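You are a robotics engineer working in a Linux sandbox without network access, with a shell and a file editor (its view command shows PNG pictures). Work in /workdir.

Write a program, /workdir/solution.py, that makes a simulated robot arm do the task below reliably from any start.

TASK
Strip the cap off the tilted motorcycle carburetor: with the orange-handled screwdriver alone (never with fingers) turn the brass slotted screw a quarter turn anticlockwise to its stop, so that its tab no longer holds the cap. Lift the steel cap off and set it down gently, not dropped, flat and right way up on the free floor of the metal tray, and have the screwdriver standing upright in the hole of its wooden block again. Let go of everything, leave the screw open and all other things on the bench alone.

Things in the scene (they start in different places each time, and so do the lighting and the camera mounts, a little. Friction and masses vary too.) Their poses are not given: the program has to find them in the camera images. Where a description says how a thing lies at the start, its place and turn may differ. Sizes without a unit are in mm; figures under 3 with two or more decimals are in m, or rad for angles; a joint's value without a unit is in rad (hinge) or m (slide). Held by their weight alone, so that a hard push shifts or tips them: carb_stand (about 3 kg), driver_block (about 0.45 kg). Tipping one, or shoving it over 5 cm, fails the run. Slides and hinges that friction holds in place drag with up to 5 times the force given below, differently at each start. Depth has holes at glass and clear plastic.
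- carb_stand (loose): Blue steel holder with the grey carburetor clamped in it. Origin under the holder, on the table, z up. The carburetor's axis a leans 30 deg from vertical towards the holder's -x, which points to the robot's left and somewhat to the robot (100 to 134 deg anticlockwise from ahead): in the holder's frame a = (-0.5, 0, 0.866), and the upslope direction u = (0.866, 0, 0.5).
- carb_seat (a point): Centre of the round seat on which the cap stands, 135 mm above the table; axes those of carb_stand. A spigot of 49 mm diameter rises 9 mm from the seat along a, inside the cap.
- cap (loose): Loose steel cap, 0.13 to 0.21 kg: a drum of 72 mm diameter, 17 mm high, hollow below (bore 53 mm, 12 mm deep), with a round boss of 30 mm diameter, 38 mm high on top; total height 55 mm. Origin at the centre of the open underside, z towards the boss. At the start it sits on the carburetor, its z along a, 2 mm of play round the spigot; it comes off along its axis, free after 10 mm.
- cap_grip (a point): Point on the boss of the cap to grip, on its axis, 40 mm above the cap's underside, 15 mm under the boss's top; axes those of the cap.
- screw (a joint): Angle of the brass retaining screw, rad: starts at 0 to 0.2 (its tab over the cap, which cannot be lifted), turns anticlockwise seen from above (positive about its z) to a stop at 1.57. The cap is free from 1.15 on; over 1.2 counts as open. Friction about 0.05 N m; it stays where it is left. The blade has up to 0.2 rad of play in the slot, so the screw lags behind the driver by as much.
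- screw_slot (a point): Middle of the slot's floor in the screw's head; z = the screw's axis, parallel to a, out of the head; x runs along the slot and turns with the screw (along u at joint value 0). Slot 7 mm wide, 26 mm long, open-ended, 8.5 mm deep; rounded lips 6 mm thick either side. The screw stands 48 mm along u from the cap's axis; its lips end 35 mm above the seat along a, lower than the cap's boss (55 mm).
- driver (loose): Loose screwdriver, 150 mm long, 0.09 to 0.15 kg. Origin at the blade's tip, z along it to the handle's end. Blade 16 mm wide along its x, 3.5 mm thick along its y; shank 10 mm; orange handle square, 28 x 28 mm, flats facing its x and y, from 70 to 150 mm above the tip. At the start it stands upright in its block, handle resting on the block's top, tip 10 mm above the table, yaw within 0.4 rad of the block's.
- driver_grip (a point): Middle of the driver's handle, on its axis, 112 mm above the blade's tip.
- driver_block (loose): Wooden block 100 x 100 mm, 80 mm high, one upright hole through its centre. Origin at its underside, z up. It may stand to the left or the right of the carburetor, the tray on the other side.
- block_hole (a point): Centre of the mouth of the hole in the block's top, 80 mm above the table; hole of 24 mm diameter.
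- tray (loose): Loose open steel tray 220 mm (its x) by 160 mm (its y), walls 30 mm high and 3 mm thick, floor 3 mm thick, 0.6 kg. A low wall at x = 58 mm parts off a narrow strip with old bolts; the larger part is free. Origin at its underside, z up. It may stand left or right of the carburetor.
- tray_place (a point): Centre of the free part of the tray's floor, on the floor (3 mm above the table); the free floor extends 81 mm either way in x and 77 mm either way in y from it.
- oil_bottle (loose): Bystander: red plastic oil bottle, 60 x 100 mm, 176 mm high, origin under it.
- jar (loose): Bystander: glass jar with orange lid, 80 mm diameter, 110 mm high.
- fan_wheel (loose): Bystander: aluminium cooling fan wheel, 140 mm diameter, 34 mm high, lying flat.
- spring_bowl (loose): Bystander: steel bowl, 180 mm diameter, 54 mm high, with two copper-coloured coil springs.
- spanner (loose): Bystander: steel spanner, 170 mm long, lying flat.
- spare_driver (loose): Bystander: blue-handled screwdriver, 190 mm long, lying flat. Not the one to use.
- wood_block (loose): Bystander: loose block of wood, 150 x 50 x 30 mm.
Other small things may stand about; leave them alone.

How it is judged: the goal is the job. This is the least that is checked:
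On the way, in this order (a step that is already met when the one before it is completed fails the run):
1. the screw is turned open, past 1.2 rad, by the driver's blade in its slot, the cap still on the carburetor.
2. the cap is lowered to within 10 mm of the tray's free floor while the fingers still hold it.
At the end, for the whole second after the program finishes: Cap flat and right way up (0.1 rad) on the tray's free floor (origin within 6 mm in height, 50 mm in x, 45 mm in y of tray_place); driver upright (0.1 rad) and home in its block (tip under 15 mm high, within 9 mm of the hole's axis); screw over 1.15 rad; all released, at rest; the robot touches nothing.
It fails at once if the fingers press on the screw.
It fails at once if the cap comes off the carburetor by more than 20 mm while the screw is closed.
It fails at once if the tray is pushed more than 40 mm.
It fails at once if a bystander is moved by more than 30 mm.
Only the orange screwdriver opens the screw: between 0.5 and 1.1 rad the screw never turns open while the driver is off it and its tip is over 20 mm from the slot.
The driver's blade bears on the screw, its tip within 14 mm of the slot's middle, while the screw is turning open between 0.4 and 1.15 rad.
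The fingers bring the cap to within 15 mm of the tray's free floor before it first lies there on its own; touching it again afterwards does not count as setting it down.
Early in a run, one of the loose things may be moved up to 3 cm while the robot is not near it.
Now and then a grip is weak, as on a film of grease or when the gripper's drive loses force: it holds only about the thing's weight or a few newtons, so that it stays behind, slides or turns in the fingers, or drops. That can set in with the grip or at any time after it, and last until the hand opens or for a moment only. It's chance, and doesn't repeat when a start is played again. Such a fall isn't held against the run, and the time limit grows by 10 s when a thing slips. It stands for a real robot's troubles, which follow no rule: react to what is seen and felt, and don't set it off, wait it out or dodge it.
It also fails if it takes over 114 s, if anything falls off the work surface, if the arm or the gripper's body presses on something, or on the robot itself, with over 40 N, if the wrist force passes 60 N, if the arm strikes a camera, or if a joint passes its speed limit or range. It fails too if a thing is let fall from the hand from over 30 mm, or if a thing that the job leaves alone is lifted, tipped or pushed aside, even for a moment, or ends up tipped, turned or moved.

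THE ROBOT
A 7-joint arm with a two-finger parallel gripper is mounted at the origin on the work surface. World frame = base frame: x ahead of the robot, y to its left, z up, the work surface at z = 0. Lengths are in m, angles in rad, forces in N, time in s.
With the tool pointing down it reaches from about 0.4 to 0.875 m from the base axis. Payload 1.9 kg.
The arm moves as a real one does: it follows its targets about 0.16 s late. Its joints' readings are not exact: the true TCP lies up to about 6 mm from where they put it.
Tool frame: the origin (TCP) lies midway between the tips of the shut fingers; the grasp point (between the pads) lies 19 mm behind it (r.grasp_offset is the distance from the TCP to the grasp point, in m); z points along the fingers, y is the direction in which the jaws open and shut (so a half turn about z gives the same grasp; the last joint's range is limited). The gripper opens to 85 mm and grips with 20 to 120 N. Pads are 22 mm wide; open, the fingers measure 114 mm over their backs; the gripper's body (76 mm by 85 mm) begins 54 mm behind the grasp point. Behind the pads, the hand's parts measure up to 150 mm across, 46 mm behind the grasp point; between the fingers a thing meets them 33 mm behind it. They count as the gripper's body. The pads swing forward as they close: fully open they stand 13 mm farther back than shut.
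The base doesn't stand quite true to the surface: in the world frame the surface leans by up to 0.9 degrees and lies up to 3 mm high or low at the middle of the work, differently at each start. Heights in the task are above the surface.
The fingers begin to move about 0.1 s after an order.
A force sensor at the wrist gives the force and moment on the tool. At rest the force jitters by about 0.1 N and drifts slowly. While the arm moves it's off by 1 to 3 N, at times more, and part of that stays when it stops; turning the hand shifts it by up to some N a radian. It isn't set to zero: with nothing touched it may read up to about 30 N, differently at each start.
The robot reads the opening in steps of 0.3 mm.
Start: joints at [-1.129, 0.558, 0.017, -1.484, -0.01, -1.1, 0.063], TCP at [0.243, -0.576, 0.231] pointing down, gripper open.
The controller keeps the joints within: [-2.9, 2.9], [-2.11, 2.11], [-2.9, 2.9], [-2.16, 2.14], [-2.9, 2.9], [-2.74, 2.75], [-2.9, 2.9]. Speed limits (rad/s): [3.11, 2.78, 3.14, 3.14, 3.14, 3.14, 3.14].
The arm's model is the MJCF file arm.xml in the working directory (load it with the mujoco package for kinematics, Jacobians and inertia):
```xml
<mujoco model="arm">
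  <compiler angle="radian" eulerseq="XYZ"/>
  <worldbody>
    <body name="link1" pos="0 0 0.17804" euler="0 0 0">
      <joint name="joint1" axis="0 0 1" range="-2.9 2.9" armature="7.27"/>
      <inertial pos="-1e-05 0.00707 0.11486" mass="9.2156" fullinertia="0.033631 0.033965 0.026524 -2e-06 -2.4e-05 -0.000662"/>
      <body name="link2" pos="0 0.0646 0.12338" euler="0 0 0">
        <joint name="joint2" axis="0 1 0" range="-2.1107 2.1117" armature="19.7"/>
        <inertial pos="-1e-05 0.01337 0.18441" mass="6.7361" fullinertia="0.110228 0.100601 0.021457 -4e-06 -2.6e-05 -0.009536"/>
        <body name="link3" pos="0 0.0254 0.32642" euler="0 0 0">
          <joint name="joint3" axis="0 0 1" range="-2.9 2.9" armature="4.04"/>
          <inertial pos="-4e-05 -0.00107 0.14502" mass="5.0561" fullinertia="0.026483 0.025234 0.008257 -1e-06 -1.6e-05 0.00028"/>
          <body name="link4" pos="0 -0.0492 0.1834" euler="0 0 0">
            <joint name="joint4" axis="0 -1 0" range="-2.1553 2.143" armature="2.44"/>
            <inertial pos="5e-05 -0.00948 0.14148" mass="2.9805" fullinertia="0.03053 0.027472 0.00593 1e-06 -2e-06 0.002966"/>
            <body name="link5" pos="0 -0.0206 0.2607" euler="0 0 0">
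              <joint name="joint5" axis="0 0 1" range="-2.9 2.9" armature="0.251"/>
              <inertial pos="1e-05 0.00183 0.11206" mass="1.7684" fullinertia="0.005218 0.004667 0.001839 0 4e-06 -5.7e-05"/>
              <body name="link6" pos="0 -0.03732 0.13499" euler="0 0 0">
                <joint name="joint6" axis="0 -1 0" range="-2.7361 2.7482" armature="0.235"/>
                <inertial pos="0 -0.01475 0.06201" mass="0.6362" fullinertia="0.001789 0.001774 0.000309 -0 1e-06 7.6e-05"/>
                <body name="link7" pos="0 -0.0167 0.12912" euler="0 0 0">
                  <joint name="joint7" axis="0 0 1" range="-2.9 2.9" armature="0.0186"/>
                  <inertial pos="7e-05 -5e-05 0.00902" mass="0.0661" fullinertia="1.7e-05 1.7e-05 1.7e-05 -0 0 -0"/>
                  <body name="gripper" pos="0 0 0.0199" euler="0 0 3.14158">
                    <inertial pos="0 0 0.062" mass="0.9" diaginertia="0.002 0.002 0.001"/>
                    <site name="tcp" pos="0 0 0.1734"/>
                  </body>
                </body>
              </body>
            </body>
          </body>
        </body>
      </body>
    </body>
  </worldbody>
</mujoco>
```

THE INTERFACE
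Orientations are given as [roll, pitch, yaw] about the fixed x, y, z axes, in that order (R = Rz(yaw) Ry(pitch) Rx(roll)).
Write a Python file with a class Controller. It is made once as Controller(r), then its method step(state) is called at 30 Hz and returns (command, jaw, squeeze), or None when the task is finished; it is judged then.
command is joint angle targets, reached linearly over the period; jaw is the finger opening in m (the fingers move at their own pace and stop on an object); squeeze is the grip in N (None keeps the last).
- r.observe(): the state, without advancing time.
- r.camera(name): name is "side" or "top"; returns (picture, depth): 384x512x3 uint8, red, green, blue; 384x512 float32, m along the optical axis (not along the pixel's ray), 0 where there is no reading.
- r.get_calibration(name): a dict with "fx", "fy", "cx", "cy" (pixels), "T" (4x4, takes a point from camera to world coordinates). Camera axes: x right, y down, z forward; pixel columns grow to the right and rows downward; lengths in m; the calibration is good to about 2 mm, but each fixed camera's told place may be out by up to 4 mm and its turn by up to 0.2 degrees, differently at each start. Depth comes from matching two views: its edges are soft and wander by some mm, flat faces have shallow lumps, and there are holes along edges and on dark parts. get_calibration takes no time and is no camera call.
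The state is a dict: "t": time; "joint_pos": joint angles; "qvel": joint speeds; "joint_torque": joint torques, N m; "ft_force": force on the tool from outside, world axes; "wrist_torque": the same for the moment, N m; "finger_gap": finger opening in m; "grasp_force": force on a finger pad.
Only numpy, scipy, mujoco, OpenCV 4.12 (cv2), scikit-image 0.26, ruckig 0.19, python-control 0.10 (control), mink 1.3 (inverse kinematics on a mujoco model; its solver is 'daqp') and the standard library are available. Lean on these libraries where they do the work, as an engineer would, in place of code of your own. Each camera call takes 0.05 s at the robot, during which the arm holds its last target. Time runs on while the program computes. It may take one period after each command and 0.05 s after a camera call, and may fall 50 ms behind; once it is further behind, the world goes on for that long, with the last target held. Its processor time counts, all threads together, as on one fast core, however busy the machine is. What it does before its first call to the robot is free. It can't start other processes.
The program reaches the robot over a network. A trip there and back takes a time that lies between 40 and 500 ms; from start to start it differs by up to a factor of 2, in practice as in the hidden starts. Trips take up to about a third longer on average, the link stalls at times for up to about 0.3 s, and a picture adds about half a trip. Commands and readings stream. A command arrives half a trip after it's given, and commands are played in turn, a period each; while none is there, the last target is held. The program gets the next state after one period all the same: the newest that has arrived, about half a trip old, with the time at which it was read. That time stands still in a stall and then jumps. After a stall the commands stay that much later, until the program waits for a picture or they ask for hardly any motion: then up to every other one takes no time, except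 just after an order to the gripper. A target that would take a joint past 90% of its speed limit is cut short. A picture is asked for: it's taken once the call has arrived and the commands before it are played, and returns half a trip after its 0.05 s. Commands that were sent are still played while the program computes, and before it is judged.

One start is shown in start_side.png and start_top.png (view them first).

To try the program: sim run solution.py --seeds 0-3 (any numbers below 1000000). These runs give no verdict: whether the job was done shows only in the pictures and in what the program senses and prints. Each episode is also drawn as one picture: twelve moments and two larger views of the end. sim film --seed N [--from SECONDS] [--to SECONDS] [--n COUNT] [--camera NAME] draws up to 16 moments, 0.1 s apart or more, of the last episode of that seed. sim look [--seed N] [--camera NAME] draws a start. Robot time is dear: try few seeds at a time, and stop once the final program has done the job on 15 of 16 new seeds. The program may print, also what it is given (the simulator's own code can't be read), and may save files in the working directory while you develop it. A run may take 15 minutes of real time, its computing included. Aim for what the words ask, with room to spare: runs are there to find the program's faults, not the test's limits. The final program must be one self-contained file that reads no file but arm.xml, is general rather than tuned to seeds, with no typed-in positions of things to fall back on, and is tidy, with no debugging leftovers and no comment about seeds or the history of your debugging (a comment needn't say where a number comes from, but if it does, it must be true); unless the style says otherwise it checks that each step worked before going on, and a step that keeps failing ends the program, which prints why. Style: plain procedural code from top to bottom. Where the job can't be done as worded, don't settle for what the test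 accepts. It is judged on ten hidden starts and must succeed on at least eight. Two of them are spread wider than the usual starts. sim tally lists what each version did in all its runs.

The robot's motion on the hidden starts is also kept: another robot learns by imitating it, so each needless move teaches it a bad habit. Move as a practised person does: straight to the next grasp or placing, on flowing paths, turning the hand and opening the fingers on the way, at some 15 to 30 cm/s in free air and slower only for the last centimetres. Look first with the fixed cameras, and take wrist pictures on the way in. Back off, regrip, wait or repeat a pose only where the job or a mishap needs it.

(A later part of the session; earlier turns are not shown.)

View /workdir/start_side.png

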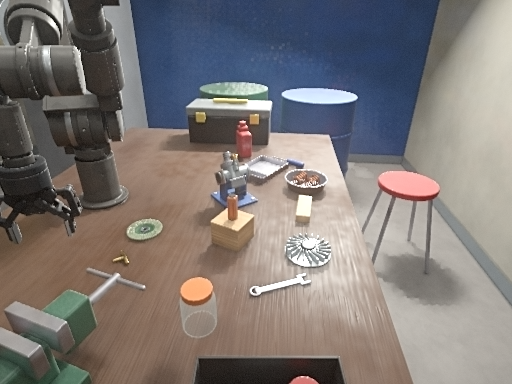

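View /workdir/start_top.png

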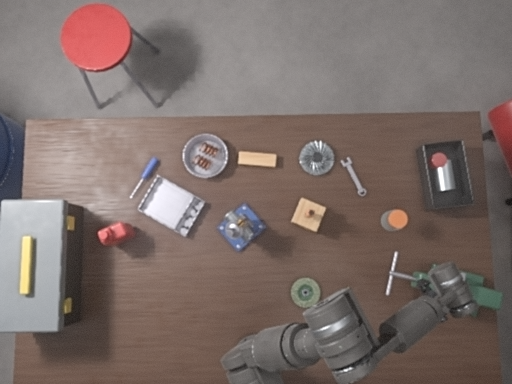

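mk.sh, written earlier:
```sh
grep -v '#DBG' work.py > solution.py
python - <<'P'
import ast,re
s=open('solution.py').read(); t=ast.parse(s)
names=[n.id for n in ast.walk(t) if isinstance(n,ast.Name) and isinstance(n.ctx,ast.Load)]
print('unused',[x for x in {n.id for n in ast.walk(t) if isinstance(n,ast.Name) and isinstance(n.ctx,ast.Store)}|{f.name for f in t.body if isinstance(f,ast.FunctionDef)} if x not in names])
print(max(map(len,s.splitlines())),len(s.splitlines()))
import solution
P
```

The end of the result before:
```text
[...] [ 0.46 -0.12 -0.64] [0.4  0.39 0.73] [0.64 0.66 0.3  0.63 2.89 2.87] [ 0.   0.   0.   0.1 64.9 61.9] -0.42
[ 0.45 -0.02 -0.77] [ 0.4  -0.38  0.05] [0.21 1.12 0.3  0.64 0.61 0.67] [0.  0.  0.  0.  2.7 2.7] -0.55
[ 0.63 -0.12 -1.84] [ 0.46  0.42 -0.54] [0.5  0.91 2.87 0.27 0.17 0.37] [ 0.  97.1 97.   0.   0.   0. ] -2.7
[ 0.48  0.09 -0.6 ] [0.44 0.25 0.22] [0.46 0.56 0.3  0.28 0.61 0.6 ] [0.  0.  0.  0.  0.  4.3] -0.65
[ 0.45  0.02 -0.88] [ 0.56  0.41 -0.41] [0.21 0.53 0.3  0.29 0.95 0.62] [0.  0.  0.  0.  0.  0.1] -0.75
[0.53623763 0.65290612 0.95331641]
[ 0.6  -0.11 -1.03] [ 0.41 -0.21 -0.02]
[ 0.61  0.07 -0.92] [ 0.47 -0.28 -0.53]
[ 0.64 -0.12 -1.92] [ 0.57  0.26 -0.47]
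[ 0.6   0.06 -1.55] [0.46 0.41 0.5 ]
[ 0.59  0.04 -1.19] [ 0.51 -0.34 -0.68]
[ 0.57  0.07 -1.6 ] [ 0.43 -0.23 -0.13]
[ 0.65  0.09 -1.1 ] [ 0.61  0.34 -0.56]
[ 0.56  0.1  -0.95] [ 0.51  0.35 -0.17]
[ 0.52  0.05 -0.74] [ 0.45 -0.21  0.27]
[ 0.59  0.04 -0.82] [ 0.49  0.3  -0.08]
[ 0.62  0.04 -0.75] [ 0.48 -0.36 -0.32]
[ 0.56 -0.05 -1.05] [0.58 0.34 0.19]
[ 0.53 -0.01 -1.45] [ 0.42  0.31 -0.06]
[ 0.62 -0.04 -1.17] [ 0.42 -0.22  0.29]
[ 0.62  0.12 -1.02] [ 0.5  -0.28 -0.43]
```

```bash
cd /workdir && cat > t14.py <<'E'
from off import *
L=setup('39559')
scene.slope=np.zeros(2); scene.up=UP; scene.offset=np.zeros(3)
def run(*legs,pr=False):
    for i,(p,r) in enumerate(route(*legs)):
        command(p,r)
        if pr and i%10==0: print(np.round(bot.q,2))
for st,bl in (([ 0.67,-0.06,-1.91],[ 0.38,0.38,-0.37]),([ 0.56,-0.02,-1.96],[ 0.43,0.36,-0.58])):
    scene.stand=np.array(st); scene.block=np.array(bl)
    bot.q=np.array([-1.129,.558,.017,-1.484,-.01,-1.1,.063]); bot.pos,bot.rot=tool_pose(bot.q); bot.tool=np.array([0,0,.1033])
    home=on_table(scene.block[:2],.01); r0=nearest_grasp(home,UP,heading(scene.block[2]))
    run((home+.085*UP,r0,FAST),(home,r0,NEAR))
    slot,axis,along=slot_pose(); rot=nearest_grasp(slot,axis,along,1.9); over=slot+.036*axis
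    for r in (hand_rot(axis,along),hand_rot(axis,-along)): print('ik',np.round(solve_ik(slot-r@bot.tool,r,20,[]),2),np.allclose(r,rot),Rotation.from_matrix(r@r0.T).as_rotvec())
    run((aimed()+.05*UP,r0,.15),(aimed()+UP*((over-aimed())[2]-.03),r0,FAST),(over+.02*axis,rot,FAST),(over,rot,NEAR),(slot,rot,.03),pr=True)
E
python t14.py
```

```text
ik [ 0.11  0.77  0.22 -1.15 -0.56 -1.58 -4.09] True [-0.21967884  0.54873563  1.65842458]
ik [ 0.35  0.88 -0.31 -1.02 -0.23 -1.51 -1.17] False [-0.52986594 -0.21212461 -1.40453247]
[ 0.85  0.57 -0.01 -1.85  0.01 -0.73 -1.93]
[ 0.85  0.54 -0.   -1.83  0.   -0.77 -1.93]
[ 0.85  0.46 -0.   -1.78  0.   -0.9  -1.92]
[ 0.84  0.38 -0.   -1.69  0.   -1.07 -1.95]
[ 0.72  0.4   0.   -1.59  0.02 -1.23 -2.26]
[ 0.57  0.48  0.   -1.45 -0.01 -1.38 -2.68]
[ 0.23  0.5   0.4  -1.42 -0.22 -1.51 -2.86]
[-0.17  0.58  0.99 -1.46 -0.49 -1.68 -2.86]
[-0.42  0.87  1.58 -1.44 -0.84 -2.05 -2.86]
[-0.42  1.26  2.1  -1.4  -1.2  -2.55 -2.86]
[-0.39  1.36  2.25 -1.43 -1.29 -2.7  -2.86]
[-0.44  1.35  2.25 -1.5  -1.22 -2.7  -2.86]
[-0.49  1.35  2.25 -1.58 -1.14 -2.7  -2.86]
[-0.51  1.37  2.25 -1.63 -1.13 -2.7  -2.86]
[-0.52  1.39  2.24 -1.65 -1.14 -2.7  -2.86]
[-0.52  1.4   2.24 -1.66 -1.14 -2.7  -2.86]
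[-0.53  1.42  2.24 -1.68 -1.15 -2.7  -2.86]
[-0.54  1.42  2.24 -1.68 -1.15 -2.7  -2.86]
ik [ 0.16  0.59  0.24 -1.48 -0.5  -1.49 -3.9 ] True [-0.15033809  0.58682186  1.8133598 ]
ik [ 0.49  0.71 -0.33 -1.35 -0.22 -1.42 -1.01] False [-0.54284715 -0.1390722  -1.24895136]
[ 0.76  0.6  -0.   -1.78  0.   -0.76 -1.81]
[ 0.76  0.57 -0.   -1.77  0.   -0.8  -1.81]
[ 0.76  0.5  -0.   -1.72  0.   -0.93 -1.8 ]
[ 0.75  0.42 -0.   -1.62  0.   -1.1  -1.83]
[ 0.65  0.43  0.   -1.53  0.02 -1.26 -2.15]
[ 0.55  0.48  0.   -1.44  0.   -1.4  -2.55]
[ 0.39  0.52  0.15 -1.39 -0.11 -1.51 -2.86]
[-0.03  0.51  0.74 -1.48 -0.36 -1.62 -2.86]
[-0.37  0.66  1.33 -1.54 -0.61 -1.84 -2.86]
[-0.5   1.05  1.91 -1.57 -0.91 -2.32 -2.86]
[-0.47  1.32  2.24 -1.62 -1.01 -2.7  -2.86]
[-0.49  1.35  2.24 -1.67 -1.01 -2.7  -2.86]
[-0.5   1.37  2.24 -1.69 -1.01 -2.7  -2.86]
[-0.51  1.39  2.24 -1.71 -1.02 -2.7  -2.86]
[-0.52  1.4   2.24 -1.72 -1.03 -2.7  -2.86]
```

```bash
cd /workdir && python - <<'E'
from ed import *
rep('''def solve_ik(pos, rot, rounds, limits):
    """Joint angles for a tool pose, from the present targets, with the elbow kept up."""
    bot.config.update(bot.q)''','''def solve_ik(pos, rot, start, rounds, limits):
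    """Joint angles for a tool pose, found from the angles `start`, with the elbow kept up."""
    bot.config.update(start)''')
rep("solve_ik(bot.pos, rot, 3, bot.limits)","solve_ik(bot.pos, rot, bot.q, 3, bot.limits)")
rep("bot.rot, 3, bot.limits)","bot.rot, bot.q, 3, bot.limits)")
between("def nearest_grasp(","def timing(",'''def wrist_at(point, rot):
    """The last joint's angle, within half a turn of zero, with the working point at this pose."""
    start = np.array([bearing(point), 0.5, 0.0, -1.6, 0.0, -1.0, 0.0])
    start[6] = Rotation.from_matrix(tool_pose(start)[1].T @ rot).as_rotvec()[2]
    return (solve_ik(point - rot @ bot.tool, rot, start, 10, [])[6] + np.pi) % (2 * np.pi) - np.pi


def nearest_grasp(point, axis, x, spare=0.0, later=()):
    """Of the two like grasps, the one that spares the last joint travel, now and to its `later` angles.

    The joint must have room left to turn the hand anticlockwise by `spare`.
    """
    def cost(rot):
        wrist = wrist_at(point, rot)
        return sum(abs(wrist - angle) for angle in (bot.q[6], *later)) + 20 * (not spare - 2.7 < wrist < 2.7)
    return min((hand_rot(axis, x), hand_rot(axis, -x)), key=cost)


''')
rep('''def across(''','''def bearing(point):
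    return np.arctan2(point[1], point[0])


def across(''')
between("    parts, clock, last, wrist =","        path = timing(",'''    parts, clock, last = [], 0.0, 0.0
    for goal, goal_rot, speed in legs:
        twist = Rotation.from_matrix(goal_rot @ rot.T).as_rotvec()
        if np.linalg.norm(twist) > 1.3:  # the short way round may wind the last joint past its range
            needed = bearing(goal) - bearing(origin[0]) - wrist_at(goal, goal_rot) + bot.q[6]
            if abs(twist[2] - needed) > np.pi:
                twist -= 2 * np.pi * unit(twist)
''')
rep('''    rot = nearest_grasp(home, up, heading(scene.block[2] + scene.driver_turned))
''','''    slot, axis, along = slot_pose()
    wrist = wrist_at(slot, nearest_grasp(slot, axis, along, spare=FULL_TURN))
    rot = nearest_grasp(home, up, heading(scene.block[2] + scene.driver_turned), later=(wrist, wrist - FULL_TURN))
''')
rep("spare=1.9)","spare=FULL_TURN)")
rep("SCREW_START, SCREW_STOP, SCREW_LAG = 0.1, 1.57, 0.3","SCREW_START, SCREW_STOP, SCREW_LAG, FULL_TURN = 0.1, 1.57, 0.3, 1.9")
save()
E
sed -i 's/r0=nearest_grasp(home,UP,heading(scene.block\[2\]))/sl,ax,al=slot_pose(); w=wrist_at(sl,nearest_grasp(sl,ax,al,1.9)); r0=nearest_grasp(home,UP,heading(scene.block[2]),later=(w,w-1.9))/; s/uniform(.44,.70)/uniform(.48,.70)/; s/uniform(-2,-.6)/uniform(-2.15,-.6)/' t13.py
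python - <<'E'
s=open('t13.py').read()
s=s.replace("m=0; e=0\n","m=0; e=0; n=0; w=0\n").replace("q=bot.q;","n+=1; w=max(w,abs(bot.q[6])); q=bot.q;").replace("return m,e","return m,e,n*DT,w").replace("res.append(o[:,0].max())","res.append(np.r_[o[:,0].max(),o[:,2],o[:,3].max()])").replace("print(np.percentile(res,[50,90,97]))","print(np.round(np.percentile(res,[50,90,97,100],axis=0),2))")
open('t13.py','w').write(s)
E
python t13.py
```

```text
[ 0.69  0.1  -2.15] [0.59 0.22 0.34] [0.19 3.22 1.08 5.59 0.42 0.37] [ 0.  12.1  0.  15.8  0.   0. ] -2.46
[ 0.56 -0.02 -0.65] [ 0.51  0.26 -0.39] [0.21 0.23 0.3  0.26 0.9  0.57] [0. 0. 0. 0. 0. 0.] -0.59
[ 0.48  0.09 -0.63] [ 0.52  0.28 -0.47] [0.21 0.55 0.3  0.23 1.3  0.59] [0.  0.  0.  0.  0.  0.1] -0.69
[ 0.5  -0.14 -0.8 ] [ 0.53 -0.31 -0.5 ] [0.15 1.16 0.3  0.36 1.09 0.61] [0.  0.  0.  0.  0.  0.1] -0.46
[ 0.49 -0.12 -0.86] [ 0.54 -0.42  0.38] [0.21 0.81 0.3  0.49 0.72 0.59] [0.  0.  0.  0.  0.  0.1] -0.51
[ 0.5  -0.1  -0.63] [ 0.61  0.21 -0.63] [0.19 0.96 0.3  0.47 1.13 0.65] [0.  0.  0.  0.  0.  0.1] -0.39
[ 0.48  0.08 -0.66] [ 0.58  0.38 -0.04] [0.21 0.44 0.3  0.24 1.06 0.57] [0. 0. 0. 0. 0. 0.] -0.71
[ 0.49 -0.05 -0.85] [ 0.49  0.23 -0.7 ] [0.22 0.62 0.3  0.29 1.   0.63] [0.  0.  0.  0.  0.  0.1] -0.62
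[ 0.5  -0.04 -0.79] [ 0.39 -0.39 -0.06] [0.21 0.8  0.3  0.36 0.49 0.57] [0.  0.  0.  0.  0.  0.1] -0.59
[ 0.69  0.14 -2.13] [ 0.46 -0.3  -0.15] [0.16 5.06 1.38 3.4  0.46 0.61] [ 0.  27.5  0.  16.   0.   0. ] -2.4
[ 0.49 -0.02 -0.79] [ 0.4  -0.38  0.05] [0.21 0.86 0.3  0.41 0.54 0.62] [0.  0.  0.  0.  0.  0.1] -0.62
[[0.5  4.4  4.33 2.93 3.7  3.23 2.9  2.13]
 [0.61 5.03 4.87 2.93 5.13 4.07 3.43 2.67]
 [0.75 5.2  5.07 2.93 5.73 4.47 3.7  2.86]
 [5.59 5.97 8.37 3.13 8.47 4.83 3.93 2.86]]
```

```bash
cd /workdir && python - <<'E'
from ed import *
rep("0.27, 0.10, 0.005, 0.0025","0.27, 0.10, 0.004, 0.0025")
rep("above + below, 0.004, limit","above + below, limit")
rep("0.004 if spare else GENTLE","CREEP if spare else GENTLE")
rep("JOINT_SPEED = 1.8\n","JOINT_SPEED = 1.8  # rad/s\n")
rep("SCREW_START, SCREW_STOP, SCREW_LAG, FULL_TURN = 0.1, 1.57, 0.3, 1.9","SCREW_START, SCREW_STOP, SCREW_LAG = 0.1, 1.57, 0.3\nFULL_TURN = 1.9  # rad the hand needs to open the screw")
rep('''some millimetres: that offset is measured on the driver's handle and again by touch at the screw.
''','''some millimetres: that offset is measured on the driver's handle and again by touch at the screw.
The working point is the driver's tip or the middle of the cap's underside, whichever is in hand.
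''')
save()
E
sh mk.sh; sed -n '1,50p;/^def wrist_at/,/^def brake/p;/^def pick_driver/,/^def carry_to/p;/^def open_screw/,/^def pick_cap/p;/^def job/,$p' solution.py; grep -n -i "seed\|DBG\|open(" solution.py
```

```text
unused ['_']
120 995
"""Open the carburetor's screw with the screwdriver, put the driver back and lay the cap in the tray.

The job is a generator that yields once per control period; read it from job() at the bottom.
Poses of things are (x, y, yaw) as the top camera sees them. The camera and the arm disagree by
some millimetres: that offset is measured on the driver's handle and again by touch at the screw.
The working point is the driver's tip or the middle of the cap's underside, whichever is in hand.
"""
from types import SimpleNamespace

import cv2
import mink
import mujoco
import numpy as np
import ruckig
from scipy.ndimage import label, map_coordinates
from scipy.optimize import least_squares
from scipy.spatial.transform import Rotation

DT = 1 / 30
UP = np.array([0.0, 0.0, 1.0])

# The part of the bench that is searched, and the outlines that are searched for.
BENCH_X, BENCH_Y, BENCH_MIDDLE, CELL = (0.22, 0.90), (-0.62, 0.62), 0.55, 0.004
PLATE = SimpleNamespace(size=(0.150, 0.130), height=0.010, top=0.21)
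BLOCK = SimpleNamespace(size=(0.100, 0.100), height=0.080, top=0.18)
TRAY = SimpleNamespace(size=(0.220, 0.160), height=0.030, top=0.07)

# Shapes.
SEAT_X, SEAT_HEIGHT, SPIGOT_HEIGHT, LEAN = -0.0195, 0.135, 0.009, np.radians(30)
SCREW_FROM_CAP, SLOT_FLOOR = 0.048, 0.0265
SLOT_DEPTH, SLOT_PLAY, LIP_TOP = 0.0085, 0.00175, 0.0065
SCREW_START, SCREW_STOP, SCREW_LAG = 0.1, 1.57, 0.3
FULL_TURN = 1.9  # rad the hand needs to open the screw
HANDLE_WIDTH, HANDLE_START, TIP_AT_HOME = 0.028, 0.070, 0.010
BOSS_WIDTH, TRAY_FLOOR, TRAY_PLACE_X = 0.030, 0.003, -0.026
SENSOR_TO_TCP = 0.193
HAND_BAND, HAND_RADIUS = (0.138, 0.168), 0.0375  # the gripper's round base, behind the TCP
HANDLE_SEEN = 0.127  # height at which the side camera measures the standing handle
SIDE_RANGE = 1.0  # distance at which the side camera's depth is trusted by half
BLOB_ALONG = 0.124  # where on the handle's upper face its blurred colour centres

# Where and how things are held and moved.
DRIVER_GRIP, CAP_GRIP = 0.122, 0.043
LIGHT, MEDIUM, FIRM = 20.0, 45.0, 70.0
FAST, NEAR, CREEP, GENTLE = 0.27, 0.10, 0.004, 0.0025
JOINT_SPEED = 1.8  # rad/s
STICKING = np.array([7.5, 8.5, 8.0, 13.0, 8.0, 10.0, 0.0]) / 1000  # rad a reversing joint lags before it moves
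TORQUE_DRIFT = 0.7  # N m per rad that turning the hand may add to the torque reading
GIVE = 0.0003  # m/s of sideways yielding per N
TRIES = 5
def wrist_at(point, rot):
    """The last joint's angle, within half a turn of zero, with the working point at this pose."""
    start = np.array([bearing(point), 0.5, 0.0, -1.6, 0.0, -1.0, 0.0])
    start[6] = Rotation.from_matrix(tool_pose(start)[1].T @ rot).as_rotvec()[2]
    return (solve_ik(point - rot @ bot.tool, rot, start, 10, [])[6] + np.pi) % (2 * np.pi) - np.pi


def nearest_grasp(point, axis, x, spare=0.0, later=()):
    """Of the two like grasps, the one that spares the last joint travel, now and to its `later` angles.

    The joint must have room left to turn the hand anticlockwise by `spare`.
    """
    def cost(rot):
        wrist = wrist_at(point, rot)
        return sum(abs(wrist - angle) for angle in (bot.q[6], *later)) + 20 * (not spare - 2.7 < wrist < 2.7)
    return min((hand_rot(axis, x), hand_rot(axis, -x)), key=cost)


def timing(length, angle, speed):
    """Jerk-limited progress from 0 to 1 over one leg."""
    length, angle, vigour = max(length, 1e-4), max(angle, 1e-4), min(1.0, 0.25 + speed / FAST)
    plan, path = ruckig.InputParameter(1), ruckig.Trajectory(1)
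    plan.target_position = [1.0]
    plan.max_velocity = [min(speed / length, 0.95 / angle)]
    plan.max_acceleration = [vigour * min(0.7 / length, 3.0 / angle)]
    plan.max_jerk = [vigour * min(3.5 / length, 15.0 / angle)]
    ruckig.Ruckig(1).calculate(plan, path)
    return path


def route(*legs):
    """Poses, one per period, along legs (point, rot, speed) that overlap so as to round the corners."""
    origin = point, rot = aimed(), bot.rot
    parts, clock, last = [], 0.0, 0.0
    for goal, goal_rot, speed in legs:
        twist = Rotation.from_matrix(goal_rot @ rot.T).as_rotvec()
        if np.linalg.norm(twist) > 1.3:  # the short way round may wind the last joint past its range
            needed = bearing(goal) - bearing(origin[0]) - wrist_at(goal, goal_rot) + bot.q[6]
            if abs(twist[2] - needed) > np.pi:
                twist -= 2 * np.pi * unit(twist)
        path = timing(np.linalg.norm(goal - point), np.linalg.norm(twist), speed)
        start = clock - min(0.55, 0.6 * last, 0.6 * path.duration)
        parts.append((start, path, goal - point, twist))
        clock, last, point, rot = start + path.duration, path.duration, goal, goal_rot
    t, pace = 0.0, 1.0
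    while t < clock:
        t += pace * DT
        (point, rot), before = origin, bot.q
        for start, path, shift, twist in parts:
            done = path.at_time(np.clip(t - start, 0, path.duration))[0][0]
            point, rot = point + done * shift, turn(twist, done) @ rot
        yield point, rot
        # Slow down wherever a joint would have to hurry.
        hurry = abs(bot.q - before).max() / (JOINT_SPEED * DT)
        pace = np.clip(pace / max(hurry, 0.95), 0.2, 1.0)


def brake():
def pick_driver():
    bot.tool = np.array([0.0, 0.0, DRIVER_GRIP - bot.r.grasp_offset])
    up, home = scene.up, on_table(scene.block[:2], TIP_AT_HOME)
    slot, axis, along = slot_pose()
    wrist = wrist_at(slot, nearest_grasp(slot, axis, along, spare=FULL_TURN))
    rot = nearest_grasp(home, up, heading(scene.block[2] + scene.driver_turned), later=(wrist, wrist - FULL_TURN))
    bot.jaw, bot.squeeze = 0.064, LIGHT
    over, legs = home + 0.085 * up, []
    if scene.pick and (aimed() - home) @ up < 0.05:
        legs = [(aimed() - 0.075 * bot.rot[:, 2], bot.rot, 0.2)]
    elif passes_carb(aimed(), over, 0.16):
        legs = [(over + 0.05 * up, rot, FAST)]
    yield from move(*legs, (over, rot, FAST))
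    yield from wait(0.15)
    side = look("side")
    tcp = tool_pose(bot.r.observe()["joint_pos"])[0]
    handle, hand = standing_handle(side, scene.block[:2]), hand_seen(side, tcp)
    if handle is None:
        raise Stop("the driver is not standing in its block")
    sight, moved = unit(handle - side.eye[:2]), handle - scene.handle_seen
    if not scene.pick and (abs(moved @ sight) > 0.010 or np.linalg.norm(across(moved, sight)) > 0.004):
        follow_things(look("top"))
        if not scene.block_fresh:
            scene.block[:2] += moved
    # Seeing hand and handle in one picture leaves out the errors of both camera and arm,
    # but along the line of sight the side camera is trusted the less, the farther off they are.
    scene.side_offset = handle - scene.block[:2] if hand is None else hand - tcp[:2]
    offset = scene.block[:2] - (handle - scene.side_offset - HANDLE_SEEN * up[:2])
    trust = 1 / (1 + (np.linalg.norm(home - side.eye) / SIDE_RANGE) ** 4)
    offset = across(offset, sight) + trust * (offset @ sight) * sight
    home = on_table(scene.block[:2] - offset, TIP_AT_HOME)
    if not scene.pick:
        scene.block_offset, scene.offset = offset, np.r_[offset, 0.0]
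    # The pads close while they slide down the handle, which turns it square to them.
    for point, rot in route((home + 0.045 * up, rot, NEAR), (home + 0.025 * up, rot, NEAR), (home, rot, 0.025)):
        command(point, rot)
        bot.jaw = np.interp((point - home) @ up, [0.003, 0.022, 0.036], [HANDLE_WIDTH + 0.0007, 0.038, 0.064])
        yield
    scene.pick, scene.block_fresh = SimpleNamespace(home=home, rot=rot), False
    yield from wait(0.1)
    if not (yield from grip(HANDLE_WIDTH, FIRM)):
        raise Mishap("no firm, square grip on the driver")


def slot_pose(angle=SCREW_START):
    """The slot's floor as the camera has it, the screw's axis and the slot's direction at this angle."""
    seat, axis, upslope = carb_frame()
    return seat + SCREW_FROM_CAP * upslope + SLOT_FLOOR * axis, axis, turn(axis, angle) @ upslope


def carry_to_screw():
def open_screw():
    """Fetch the driver, open the screw and put the driver back."""
    for _ in range(TRIES):
        before, seated_at = scene.screw, None
        try:
            yield from pick_driver()
            yield from carry_to_screw()
            contact = yield from insert_blade()
            slot, axis, _ = slot_pose()
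            seated_at, scene.offset = (contact + scene.offset - slot) @ axis, slot - contact
            yield from turn_screw()
        except Mishap as mishap:
            print("Trying again:", mishap)
        yield from return_driver()
        if scene.screw == SCREW_STOP:
            return
        if seated_at is not None:
            print(f"Trying again: the screw stands at {scene.screw:.1f} rad")
            if not bot.slipped and scene.screw < before + 0.2:  # the blade stood on a lip after all
                scene.lips_above = min(scene.lips_above, seated_at - 0.002)
    raise Stop("the screw could not be opened")


# ---------------------------------------------------------------- the cap

def pick_cap():
def job():
    scene.screw, scene.lips_above, scene.driver_turned = SCREW_START, 0.006, 0.0
    scene.pick, scene.block_fresh = None, False
    if not any(survey() for _ in range(TRIES)):
        raise Stop("the holder, the block, the driver or the tray is not to be seen")
    yield from open_screw()
    print("The screw is open and the driver is back in its block.")
    yield from move_cap()
    print("The cap is in the tray.")


class Controller:
    def __init__(self, r):
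        load_arm()
        bot.r, bot.state = r, r.observe()
        bot.q = np.array(bot.state["joint_pos"])
        bot.lead, bot.lead_age = np.zeros(7), 0.0
        bot.pos, bot.rot = tool_pose(bot.q)
        bot.jaw, bot.squeeze = 0.085, LIGHT
        bot.gripping = bot.slipped = False
        tare()
        self.script = job()

    def step(self, state):
        bot.fresh, bot.state = state["t"] > bot.state["t"], state
        bot.slipped |= bot.gripping and weak()
        try:
            next(self.script)
        except StopIteration:
            return None
        except Stop as reason:
            print("Stopped:", reason)
            return None
        return joint_targets(), bot.jaw, bot.squeeze
```

```bash
cd /workdir && sim run solution.py --seeds 28-31; python ends.py 28 29 30 31; sim tally | tail -1
```

View /workdir/pics/z1.png

```text
seed 28: ran (64.28 s, 0.64 s of it while the program computed)
  peaks (forces smoothed over 0.04 s; joint_speed as a share of its limit): {'wrist_N': 21.17, 'joint_speed': 0.35}
  printed:
    Trying again: the grip on the driver gave way
    The screw is open and the driver is back in its block.
    The cap is in the tray.
seed 29: ran (43.7 s, 0.37 s of it while the program computed)
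  peaks (forces smoothed over 0.04 s; joint_speed as a share of its limit): {'wrist_N': 24.14, 'joint_speed': 0.51}
  printed:
    The screw is open and the driver is back in its block.
    The cap is in the tray.
seed 30: ran (42.36 s, 0.38 s of it while the program computed)
  peaks (forces smoothed over 0.04 s; joint_speed as a share of its limit): {'wrist_N': 15.59, 'joint_speed': 0.52}
  printed:
    The screw is open and the driver is back in its block.
    The cap is in the tray.
seed 31: ran (46.06 s, 0.38 s of it while the program computed)
  peaks (forces smoothed over 0.04 s; joint_speed as a share of its limit): {'wrist_N': 29.33, 'joint_speed': 0.52}
  printed:
    The screw is open and the driver is back in its block.
    The cap is in the tray.
seed 28 drawn, picture: /workdir/pics/film_67_28.png
seed 29 drawn, picture: /workdir/pics/film_67_29.png
seed 30 drawn, picture: /workdir/pics/film_67_30.png
seed 31 drawn, picture: /workdir/pics/film_67_31.png
4 run
version 20, solution.py as it stands: 4 runs, on seeds 28-31; peak wrist force 29 N, highest fall 0 mm, largest shift of a thing to be left alone 0 mm
```

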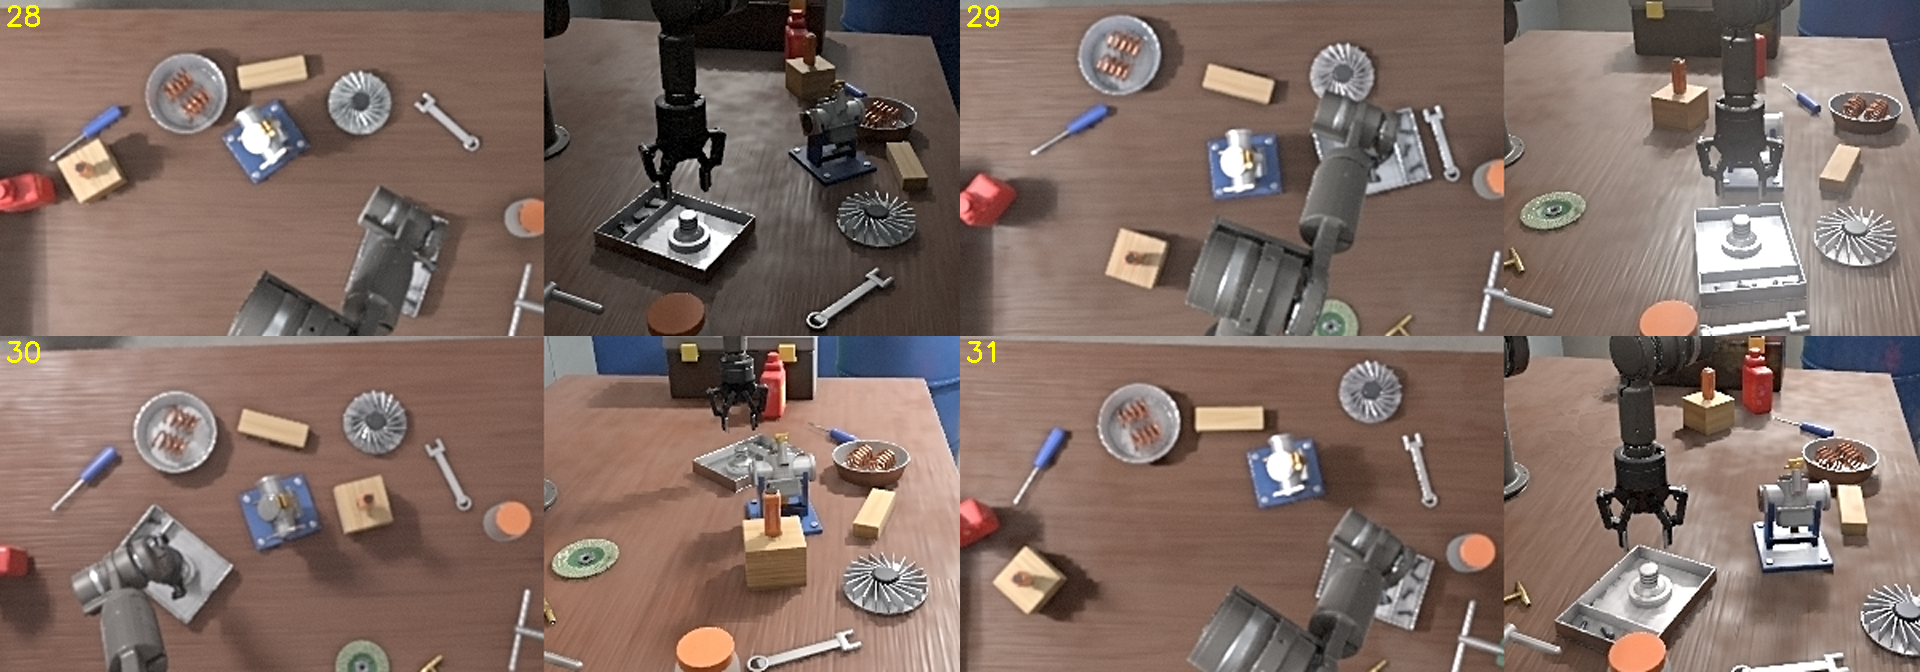

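```bash
cd /workdir && sim run solution.py --seeds 32-35; python ends.py 32 33 34 35; sim tally | tail -1
```

View /workdir/pics/z1.png

```text
seed 32: ran (45.76 s, 0.38 s of it while the program computed)
  peaks (forces smoothed over 0.04 s; joint_speed as a share of its limit): {'wrist_N': 31.01, 'joint_speed': 0.56}
  printed:
    The screw is open and the driver is back in its block.
    The cap is in the tray.
seed 33: ran (44.71 s, 0.39 s of it while the program computed)
  peaks (forces smoothed over 0.04 s; joint_speed as a share of its limit): {'wrist_N': 21.77, 'joint_speed': 0.38}
  printed:
    The screw is open and the driver is back in its block.
    The cap is in the tray.
seed 34: ran (6.43 s, 1.12 s of it while the program computed)
  peaks (forces smoothed over 0.04 s; joint_speed as a share of its limit): {'wrist_N': 0.03, 'joint_speed': 0.0}
  printed:
    Stopped: the holder, the block, the driver or the tray is not to be seen
seed 35: ran (45.36 s, 0.38 s of it while the program computed)
  peaks (forces smoothed over 0.04 s; joint_speed as a share of its limit): {'wrist_N': 27.65, 'joint_speed': 0.48}
  printed:
    The screw is open and the driver is back in its block.
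    The cap is in the tray.
seed 32 drawn, picture: /workdir/pics/film_71_32.png
seed 33 drawn, picture: /workdir/pics/film_71_33.png
seed 35 drawn, picture: /workdir/pics/film_71_35.png
4 run
version 20, solution.py as it stands: 8 runs, on seeds 28-35; peak wrist force 31 N, highest fall 0 mm, largest shift of a thing to be left alone 0 mm
Traceback (most recent call last):
  File "/workdir/ends.py", line 4, in <module>
    f=max(glob.glob(f'pics/film_*_{s}.png'),key=os.path.getmtime); im=cv2.imread(f)[675:]
ValueError: max() iterable argument is empty
```

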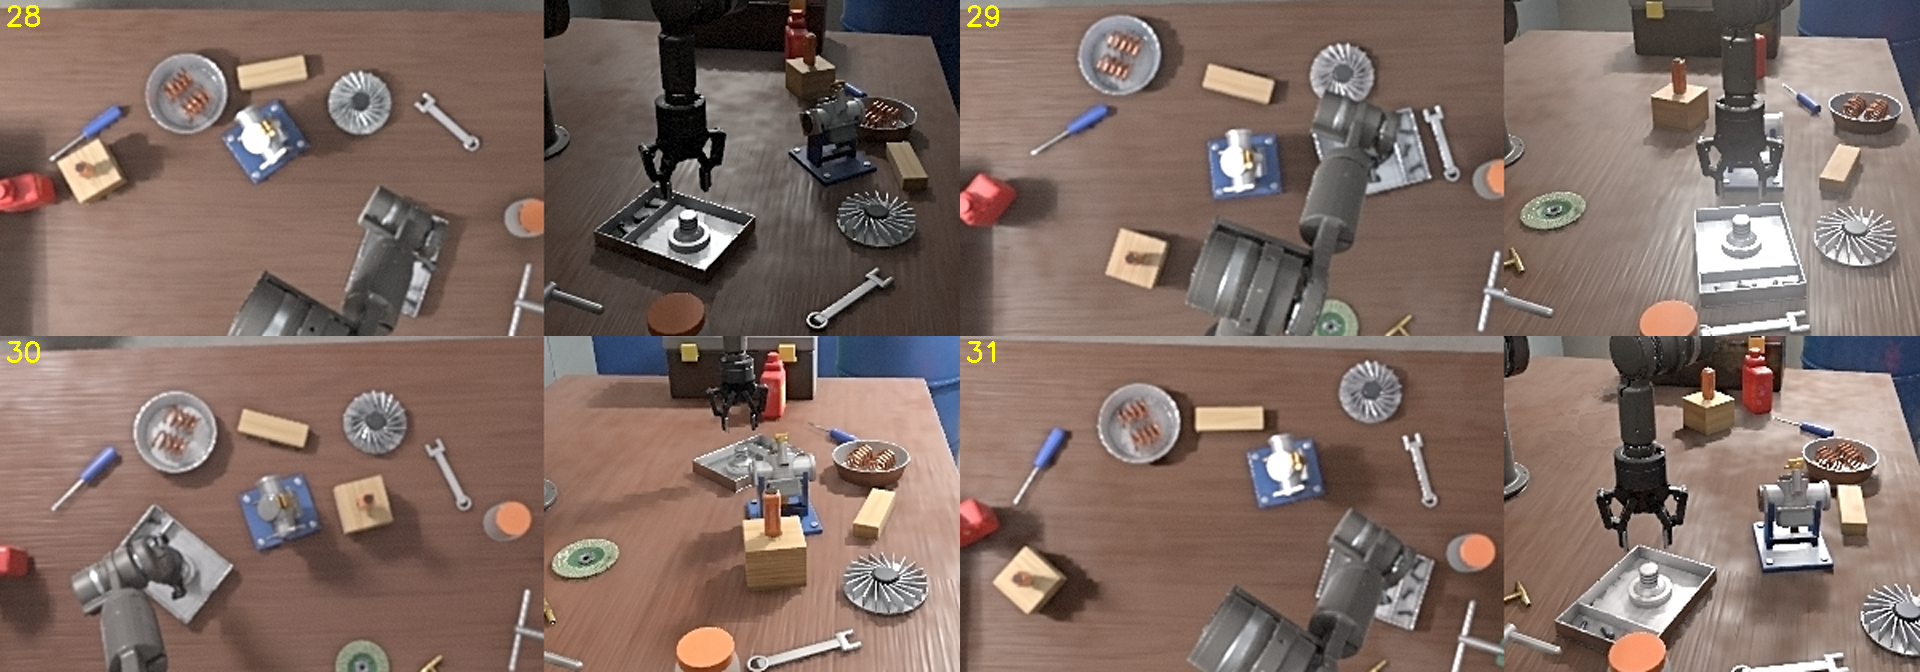

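```bash
cd /workdir && cat grab.py; ls data | head -40; python ends.py 32 33 35
```

View /workdir/pics/z1.png

```text
import numpy as np, time, os, glob
class Controller:
    def __init__(s,r):
        s.r=r
        st=r.observe()
        d={}
        for k in range(3):
            for c in ('top','side'):
                im,dp=r.camera(c); d[f'{c}_im{k}']=im; d[f'{c}_d{k}']=dp
        for c in ('top','side'):
            cal=r.get_calibration(c); d[c+'_K']=np.array([cal[x] for x in ('fx','fy','cx','cy')]); d[c+'_T']=np.array(cal['T'])
        n=len(glob.glob('/workdir/data/s*.npz'))
        np.savez_compressed(f'/workdir/data/s{n}.npz',**d)
        print(n)
    def step(s,st): return None
res.pk
run_06071.pk
run_07476.pk
run_22257.pk
run_37123.pk
run_38287.pk
run_39559.pk
run_40619.pk
run_46842.pk
run_47743.pk
run_54711.pk
run_59091.pk
run_59952.pk
run_62448.pk
run_86924.pk
run_98363.pk
s0.npz
s1.npz
s10.npz
s11.npz
s2.npz
s3.npz
s4.npz
s5.npz
s6.npz
s7.npz
s8.npz
s9.npz
```

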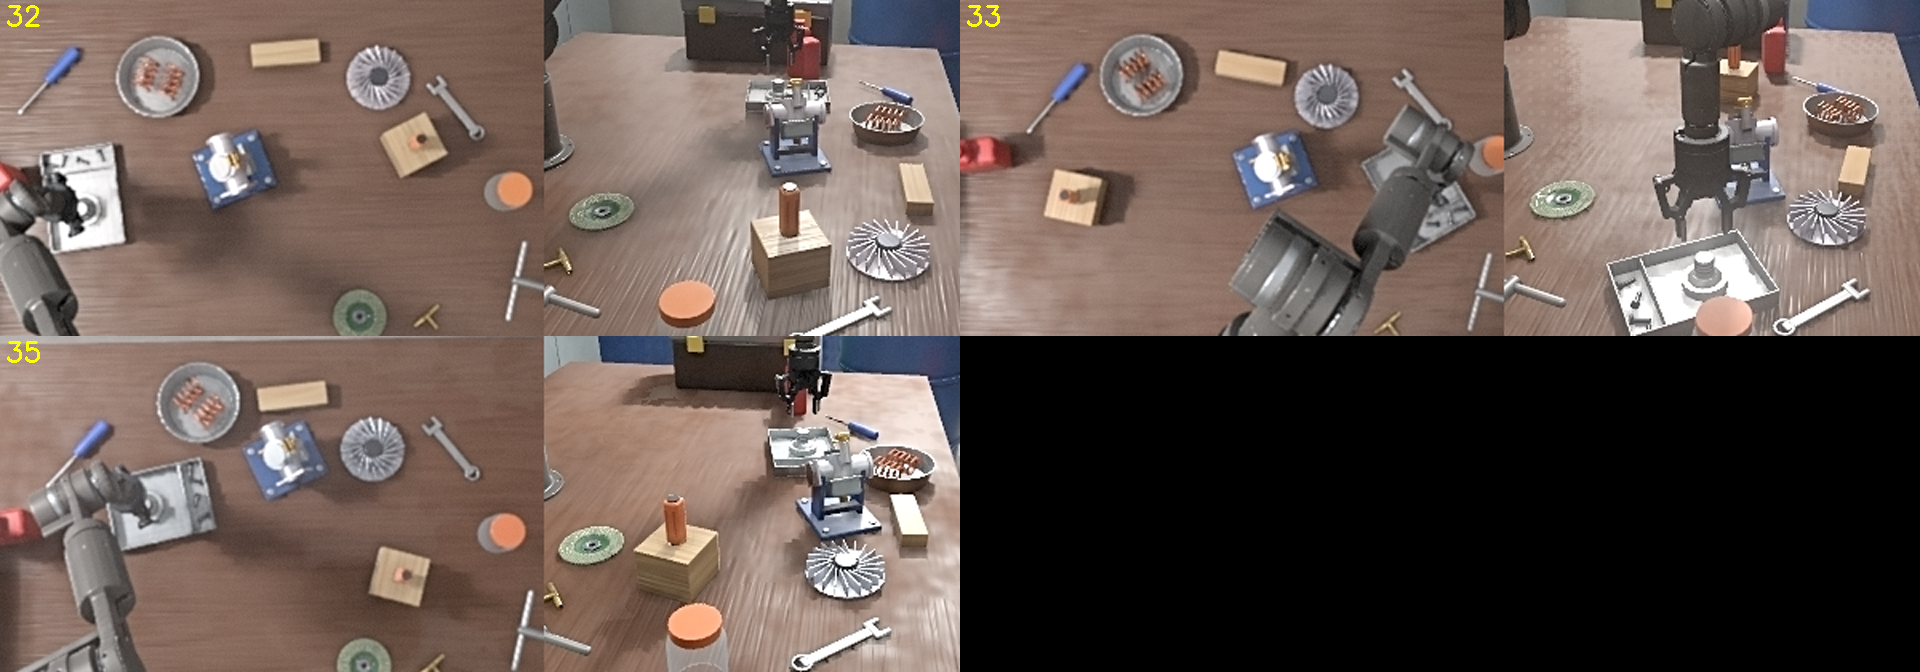

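```bash
cd /workdir && mkdir -p st && cat > grab2.py <<'E'
import pickle
class Controller:
    def __init__(s,r):
        p=[]
        for c in ('top','side'):
            im,d=r.camera(c); p.append(dict(name=c,im=im,d=d,cal=r.get_calibration(c)))
        n='%05d'%(int(abs(p[0]['cal']['T'][0][3])*1e7)%100000); pickle.dump(p,open(f'/workdir/st/{n}.pk','wb')); print(n)
    def step(s,st): return None
E
sim run grab2.py --seeds 34 | grep -A1 printed; sim run grab2.py --seeds 100-139 | grep -c ran
cat > t15.py <<'E'
import glob,pickle,sys
from off import *
def load(f):
    p=pickle.load(open(f,'rb')); bot.r=FR(); return p
if __name__=='__main__':
  for f in sorted(glob.glob('st/*.pk')):
    p=load(f); bot.r.q=list(p); ok=survey(); top=V(p[0])
    sc=[]
    o1,o2=W.search_outline,W.refine_outline
    def a(*x): r=o1(*x); sc.append(round(float(r[1]),2)); return r
    def b(*x): r=o2(*x); sc.append(r[1]); return r
    W.search_outline,W.refine_outline=a,b
    for s in (PLATE,BLOCK,TRAY): locate(top,s)
    W.search_outline,W.refine_outline=o1,o2
    n=0
    if ok:
        side=scene.first_side; n=((np.linalg.norm(side.points[...,:2]-scene.block[:2],axis=-1)<.07)&(abs(side.tall-.127)<.022)&(orangeness(side)>10)).sum()
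    print(f,ok,sc,n,*[None if x is None else np.round(x,2) for x in (scene.stand,scene.block,scene.tray)], np.round((scene.handle_seen-scene.block[:2])*1000) if ok else '')
E
python t15.py
```

```text
  printed:
    72364
40
st/02866.pk True [0.54, 4, 0.79, 3, 0.65, 4] 133 [ 0.56  0.   -1.3 ] [ 0.48 -0.39  0.04] [0.53 0.3  0.64] [2. 0.]
st/06434.pk True [0.49, 4, 0.72, 4, 0.55, 4] 136 [ 0.54  0.07 -0.91] [ 0.5  -0.39 -0.  ] [ 0.48  0.35 -1.99] [-2. -6.]
st/09155.pk True [0.55, 4, 0.63, 4, 0.72, 4] 180 [ 0.55 -0.03 -1.41] [ 0.46 -0.38 -0.26] [0.52 0.2  0.  ] [ 3. -4.]
st/11071.pk True [0.56, 4, 0.76, 4, 0.77, 4] 162 [ 0.62 -0.08 -0.74] [ 0.45 -0.38 -0.21] [ 0.49  0.24 -0.01] [-5.  5.]
st/13542.pk True [0.56, 4, 0.66, 4, 0.67, 4] 57 [ 0.55 -0.03 -1.55] [ 0.6   0.29 -0.38] [ 0.54 -0.29  0.31] [5. 2.]
st/13579.pk True [0.65, 4, 0.8, 4, 0.66, 4] 139 [ 0.71  0.04 -0.57] [ 0.45 -0.28 -0.  ] [0.4  0.28 3.02] [ -1. -11.]
st/23259.pk True [0.65, 4, 0.67, 4, 0.76, 4] 38 [ 0.65 -0.07 -0.59] [0.45 0.29 0.62] [ 0.4  -0.34 -2.15] [-1. 10.]
st/24254.pk True [0.62, 4, 0.74, 4, 0.47, 4] 93 [ 0.51  0.05 -0.89] [ 0.57 -0.24  0.38] [ 0.42  0.36 -2.86] [ 4. 13.]
st/27491.pk True [0.63, 4, 0.77, 4, 0.74, 4] 62 [ 0.69 -0.04 -1.11] [ 0.52  0.26 -0.51] [ 0.46 -0.39 -2.72] [ 5. 13.]
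st/28779.pk True [0.51, 4, 0.62, 4, 0.77, 4] 42 [ 0.62 -0.06 -1.14] [ 0.63  0.32 -0.33] [ 0.45 -0.17  2.04] [-4.  1.]
st/28827.pk True [0.57, 4, 0.6, 4, 0.69, 4] 33 [ 0.61 -0.05 -1.  ] [ 0.43  0.22 -0.03] [ 0.51 -0.3  -1.68] [-3.  3.]
st/29044.pk True [0.62, 4, 0.61, 4, 0.72, 4] 29 [ 0.62 -0.11 -1.57] [ 0.56  0.37 -0.62] [ 0.38 -0.29 -0.4 ] [ 3. 10.]
st/40405.pk True [0.65, 4, 0.69, 4, 0.7, 4] 140 [ 0.62  0.01 -0.76] [ 0.55 -0.36 -0.15] [ 0.39  0.26 -1.42] [-2. -3.]
st/44099.pk True [0.55, 4, 0.63, 4, 0.65, 4] 26 [ 0.56 -0.03 -1.41] [ 0.5   0.33 -0.13] [ 0.47 -0.24 -0.28] [-9.  7.]
st/49724.pk True [0.54, 4, 0.71, 4, 0.72, 4] 90 [ 0.56 -0.04 -1.49] [ 0.44 -0.24 -0.31] [ 0.47  0.31 -3.13] [ 7. -7.]
st/49732.pk True [0.58, 4, 0.66, 4, 0.77, 4] 111 [ 0.57 -0.07 -0.92] [ 0.44 -0.24 -0.18] [ 0.6   0.28 -1.24] [5. 1.]
st/51445.pk True [0.6, 4, 0.77, 4, 0.57, 3] 155 [ 0.67 -0.   -1.63] [ 0.5  -0.32 -0.13] [0.51 0.37 1.72] [ 2. -3.]
st/53893.pk True [0.64, 4, 0.72, 4, 0.78, 4] 47 [ 0.59  0.08 -0.55] [ 0.45  0.22 -0.34] [ 0.51 -0.21 -2.9 ] [-13.   4.]
st/56329.pk True [0.5, 4, 0.7, 4, 0.67, 4] 142 [ 0.5   0.08 -1.04] [ 0.5  -0.33 -0.26] [0.45 0.36 1.19] [-2.  3.]
st/56459.pk True [0.64, 4, 0.71, 4, 0.69, 4] 149 [ 0.55 -0.04 -1.36] [ 0.41 -0.32  0.37] [ 0.5   0.19 -1.61] [ 5. -9.]
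st/58829.pk True [0.61, 4, 0.65, 4, 0.66, 4] 50 [ 0.69  0.05 -1.04] [ 0.47  0.22 -0.1 ] [ 0.49 -0.32  1.39] [-6. -1.]
st/60193.pk True [0.59, 4, 0.78, 4, 0.69, 4] 100 [ 0.7   0.01 -1.18] [ 0.54 -0.2  -0.12] [ 0.55  0.28 -1.47] [-6.  3.]
st/63935.pk True [0.65, 4, 0.67, 4, 0.69, 4] 47 [ 0.56  0.01 -0.81] [0.5  0.31 0.25] [ 0.49 -0.26  1.29] [ -1. -12.]
st/66342.pk False [0.59, 4, 0.76, 4, 0.36, 1] 0 [ 0.53  0.11 -0.72] [ 0.39 -0.24 -0.19] None 
st/68508.pk True [0.54, 4, 0.64, 4, 0.78, 4] 27 [ 0.6  -0.01 -1.51] [0.44 0.36 0.41] [ 0.58 -0.31  0.48] [-6.  4.]
st/68635.pk True [0.55, 4, 0.79, 4, 0.76, 4] 37 [ 0.61  0.11 -1.09] [0.56 0.33 0.06] [ 0.42 -0.39  1.46] [-7. -7.]
st/71338.pk True [0.65, 4, 0.59, 4, 0.63, 4] 64 [ 0.7   0.08 -0.73] [ 0.51  0.18 -0.72] [ 0.48 -0.25  2.22] [ 4. 10.]
st/72364.pk False [0.53, 4, 0.7, 0, 0.59, 4] 0 [ 0.64 -0.07 -1.09] None [ 0.51  0.41 -0.64] 
st/76562.pk True [0.54, 4, 0.71, 4, 0.82, 4] 51 [ 0.55  0.14 -1.17] [0.38 0.26 0.36] [ 0.43 -0.33 -1.05] [7. 0.]
st/76655.pk True [0.62, 4, 0.72, 4, 0.74, 4] 47 [ 0.63 -0.12 -1.63] [ 0.41  0.21 -0.29] [ 0.41 -0.34  0.38] [ 1. -5.]
st/81076.pk True [0.63, 4, 0.69, 3, 0.68, 4] 142 [ 0.55  0.02 -0.6 ] [ 0.41 -0.38  0.1 ] [0.45 0.3  0.78] [-4. -5.]
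st/83887.pk True [0.63, 4, 0.68, 4, 0.77, 4] 36 [ 0.6  -0.07 -0.98] [0.59 0.19 0.26] [ 0.41 -0.23  0.95] [-10.  12.]
st/87236.pk True [0.67, 4, 0.6, 4, 0.72, 4] 50 [ 0.69 -0.01 -1.09] [ 0.59  0.28 -0.56] [ 0.58 -0.26 -1.56] [10.  6.]
st/88193.pk True [0.7, 4, 0.72, 4, 0.65, 4] 149 [ 0.63 -0.04 -1.02] [ 0.58 -0.24 -0.59] [0.44 0.37 3.03] [3. 3.]
st/89253.pk True [0.63, 4, 0.6, 4, 0.74, 4] 66 [ 0.61 -0.05 -1.  ] [ 0.54  0.28 -0.21] [ 0.39 -0.36  1.66] [12. -1.]
st/89692.pk True [0.56, 4, 0.62, 4, 0.66, 4] 157 [ 0.54 -0.05 -1.43] [ 0.47 -0.28 -0.04] [0.42 0.25 0.53] [  2. -18.]
st/90438.pk True [0.6, 4, 0.68, 4, 0.55, 4] 118 [ 0.61  0.05 -1.29] [ 0.57 -0.26 -0.34] [0.48 0.4  1.43] [12. -4.]
st/90949.pk True [0.57, 4, 0.45, 4, 0.72, 4] 29 [ 0.69  0.04 -1.43] [ 0.44  0.39 -0.03] [ 0.58 -0.37 -2.65] [8. 7.]
st/92730.pk True [0.64, 4, 0.75, 4, 0.71, 4] 110 [ 0.54  0.03 -0.63] [ 0.5  -0.29 -0.02] [ 0.47  0.36 -0.03] [ 6. -1.]
st/94315.pk True [0.58, 4, 0.69, 4, 0.67, 4] 27 [ 0.67  0.04 -0.98] [ 0.54  0.41 -0.33] [ 0.47 -0.24  0.83] [ 3. -0.]
st/98244.pk True [0.59, 4, 0.74, 4, 0.66, 4] 124 [ 0.63 -0.02 -1.02] [ 0.4  -0.22 -0.  ] [ 0.51  0.23 -0.26] [2. 1.]
```

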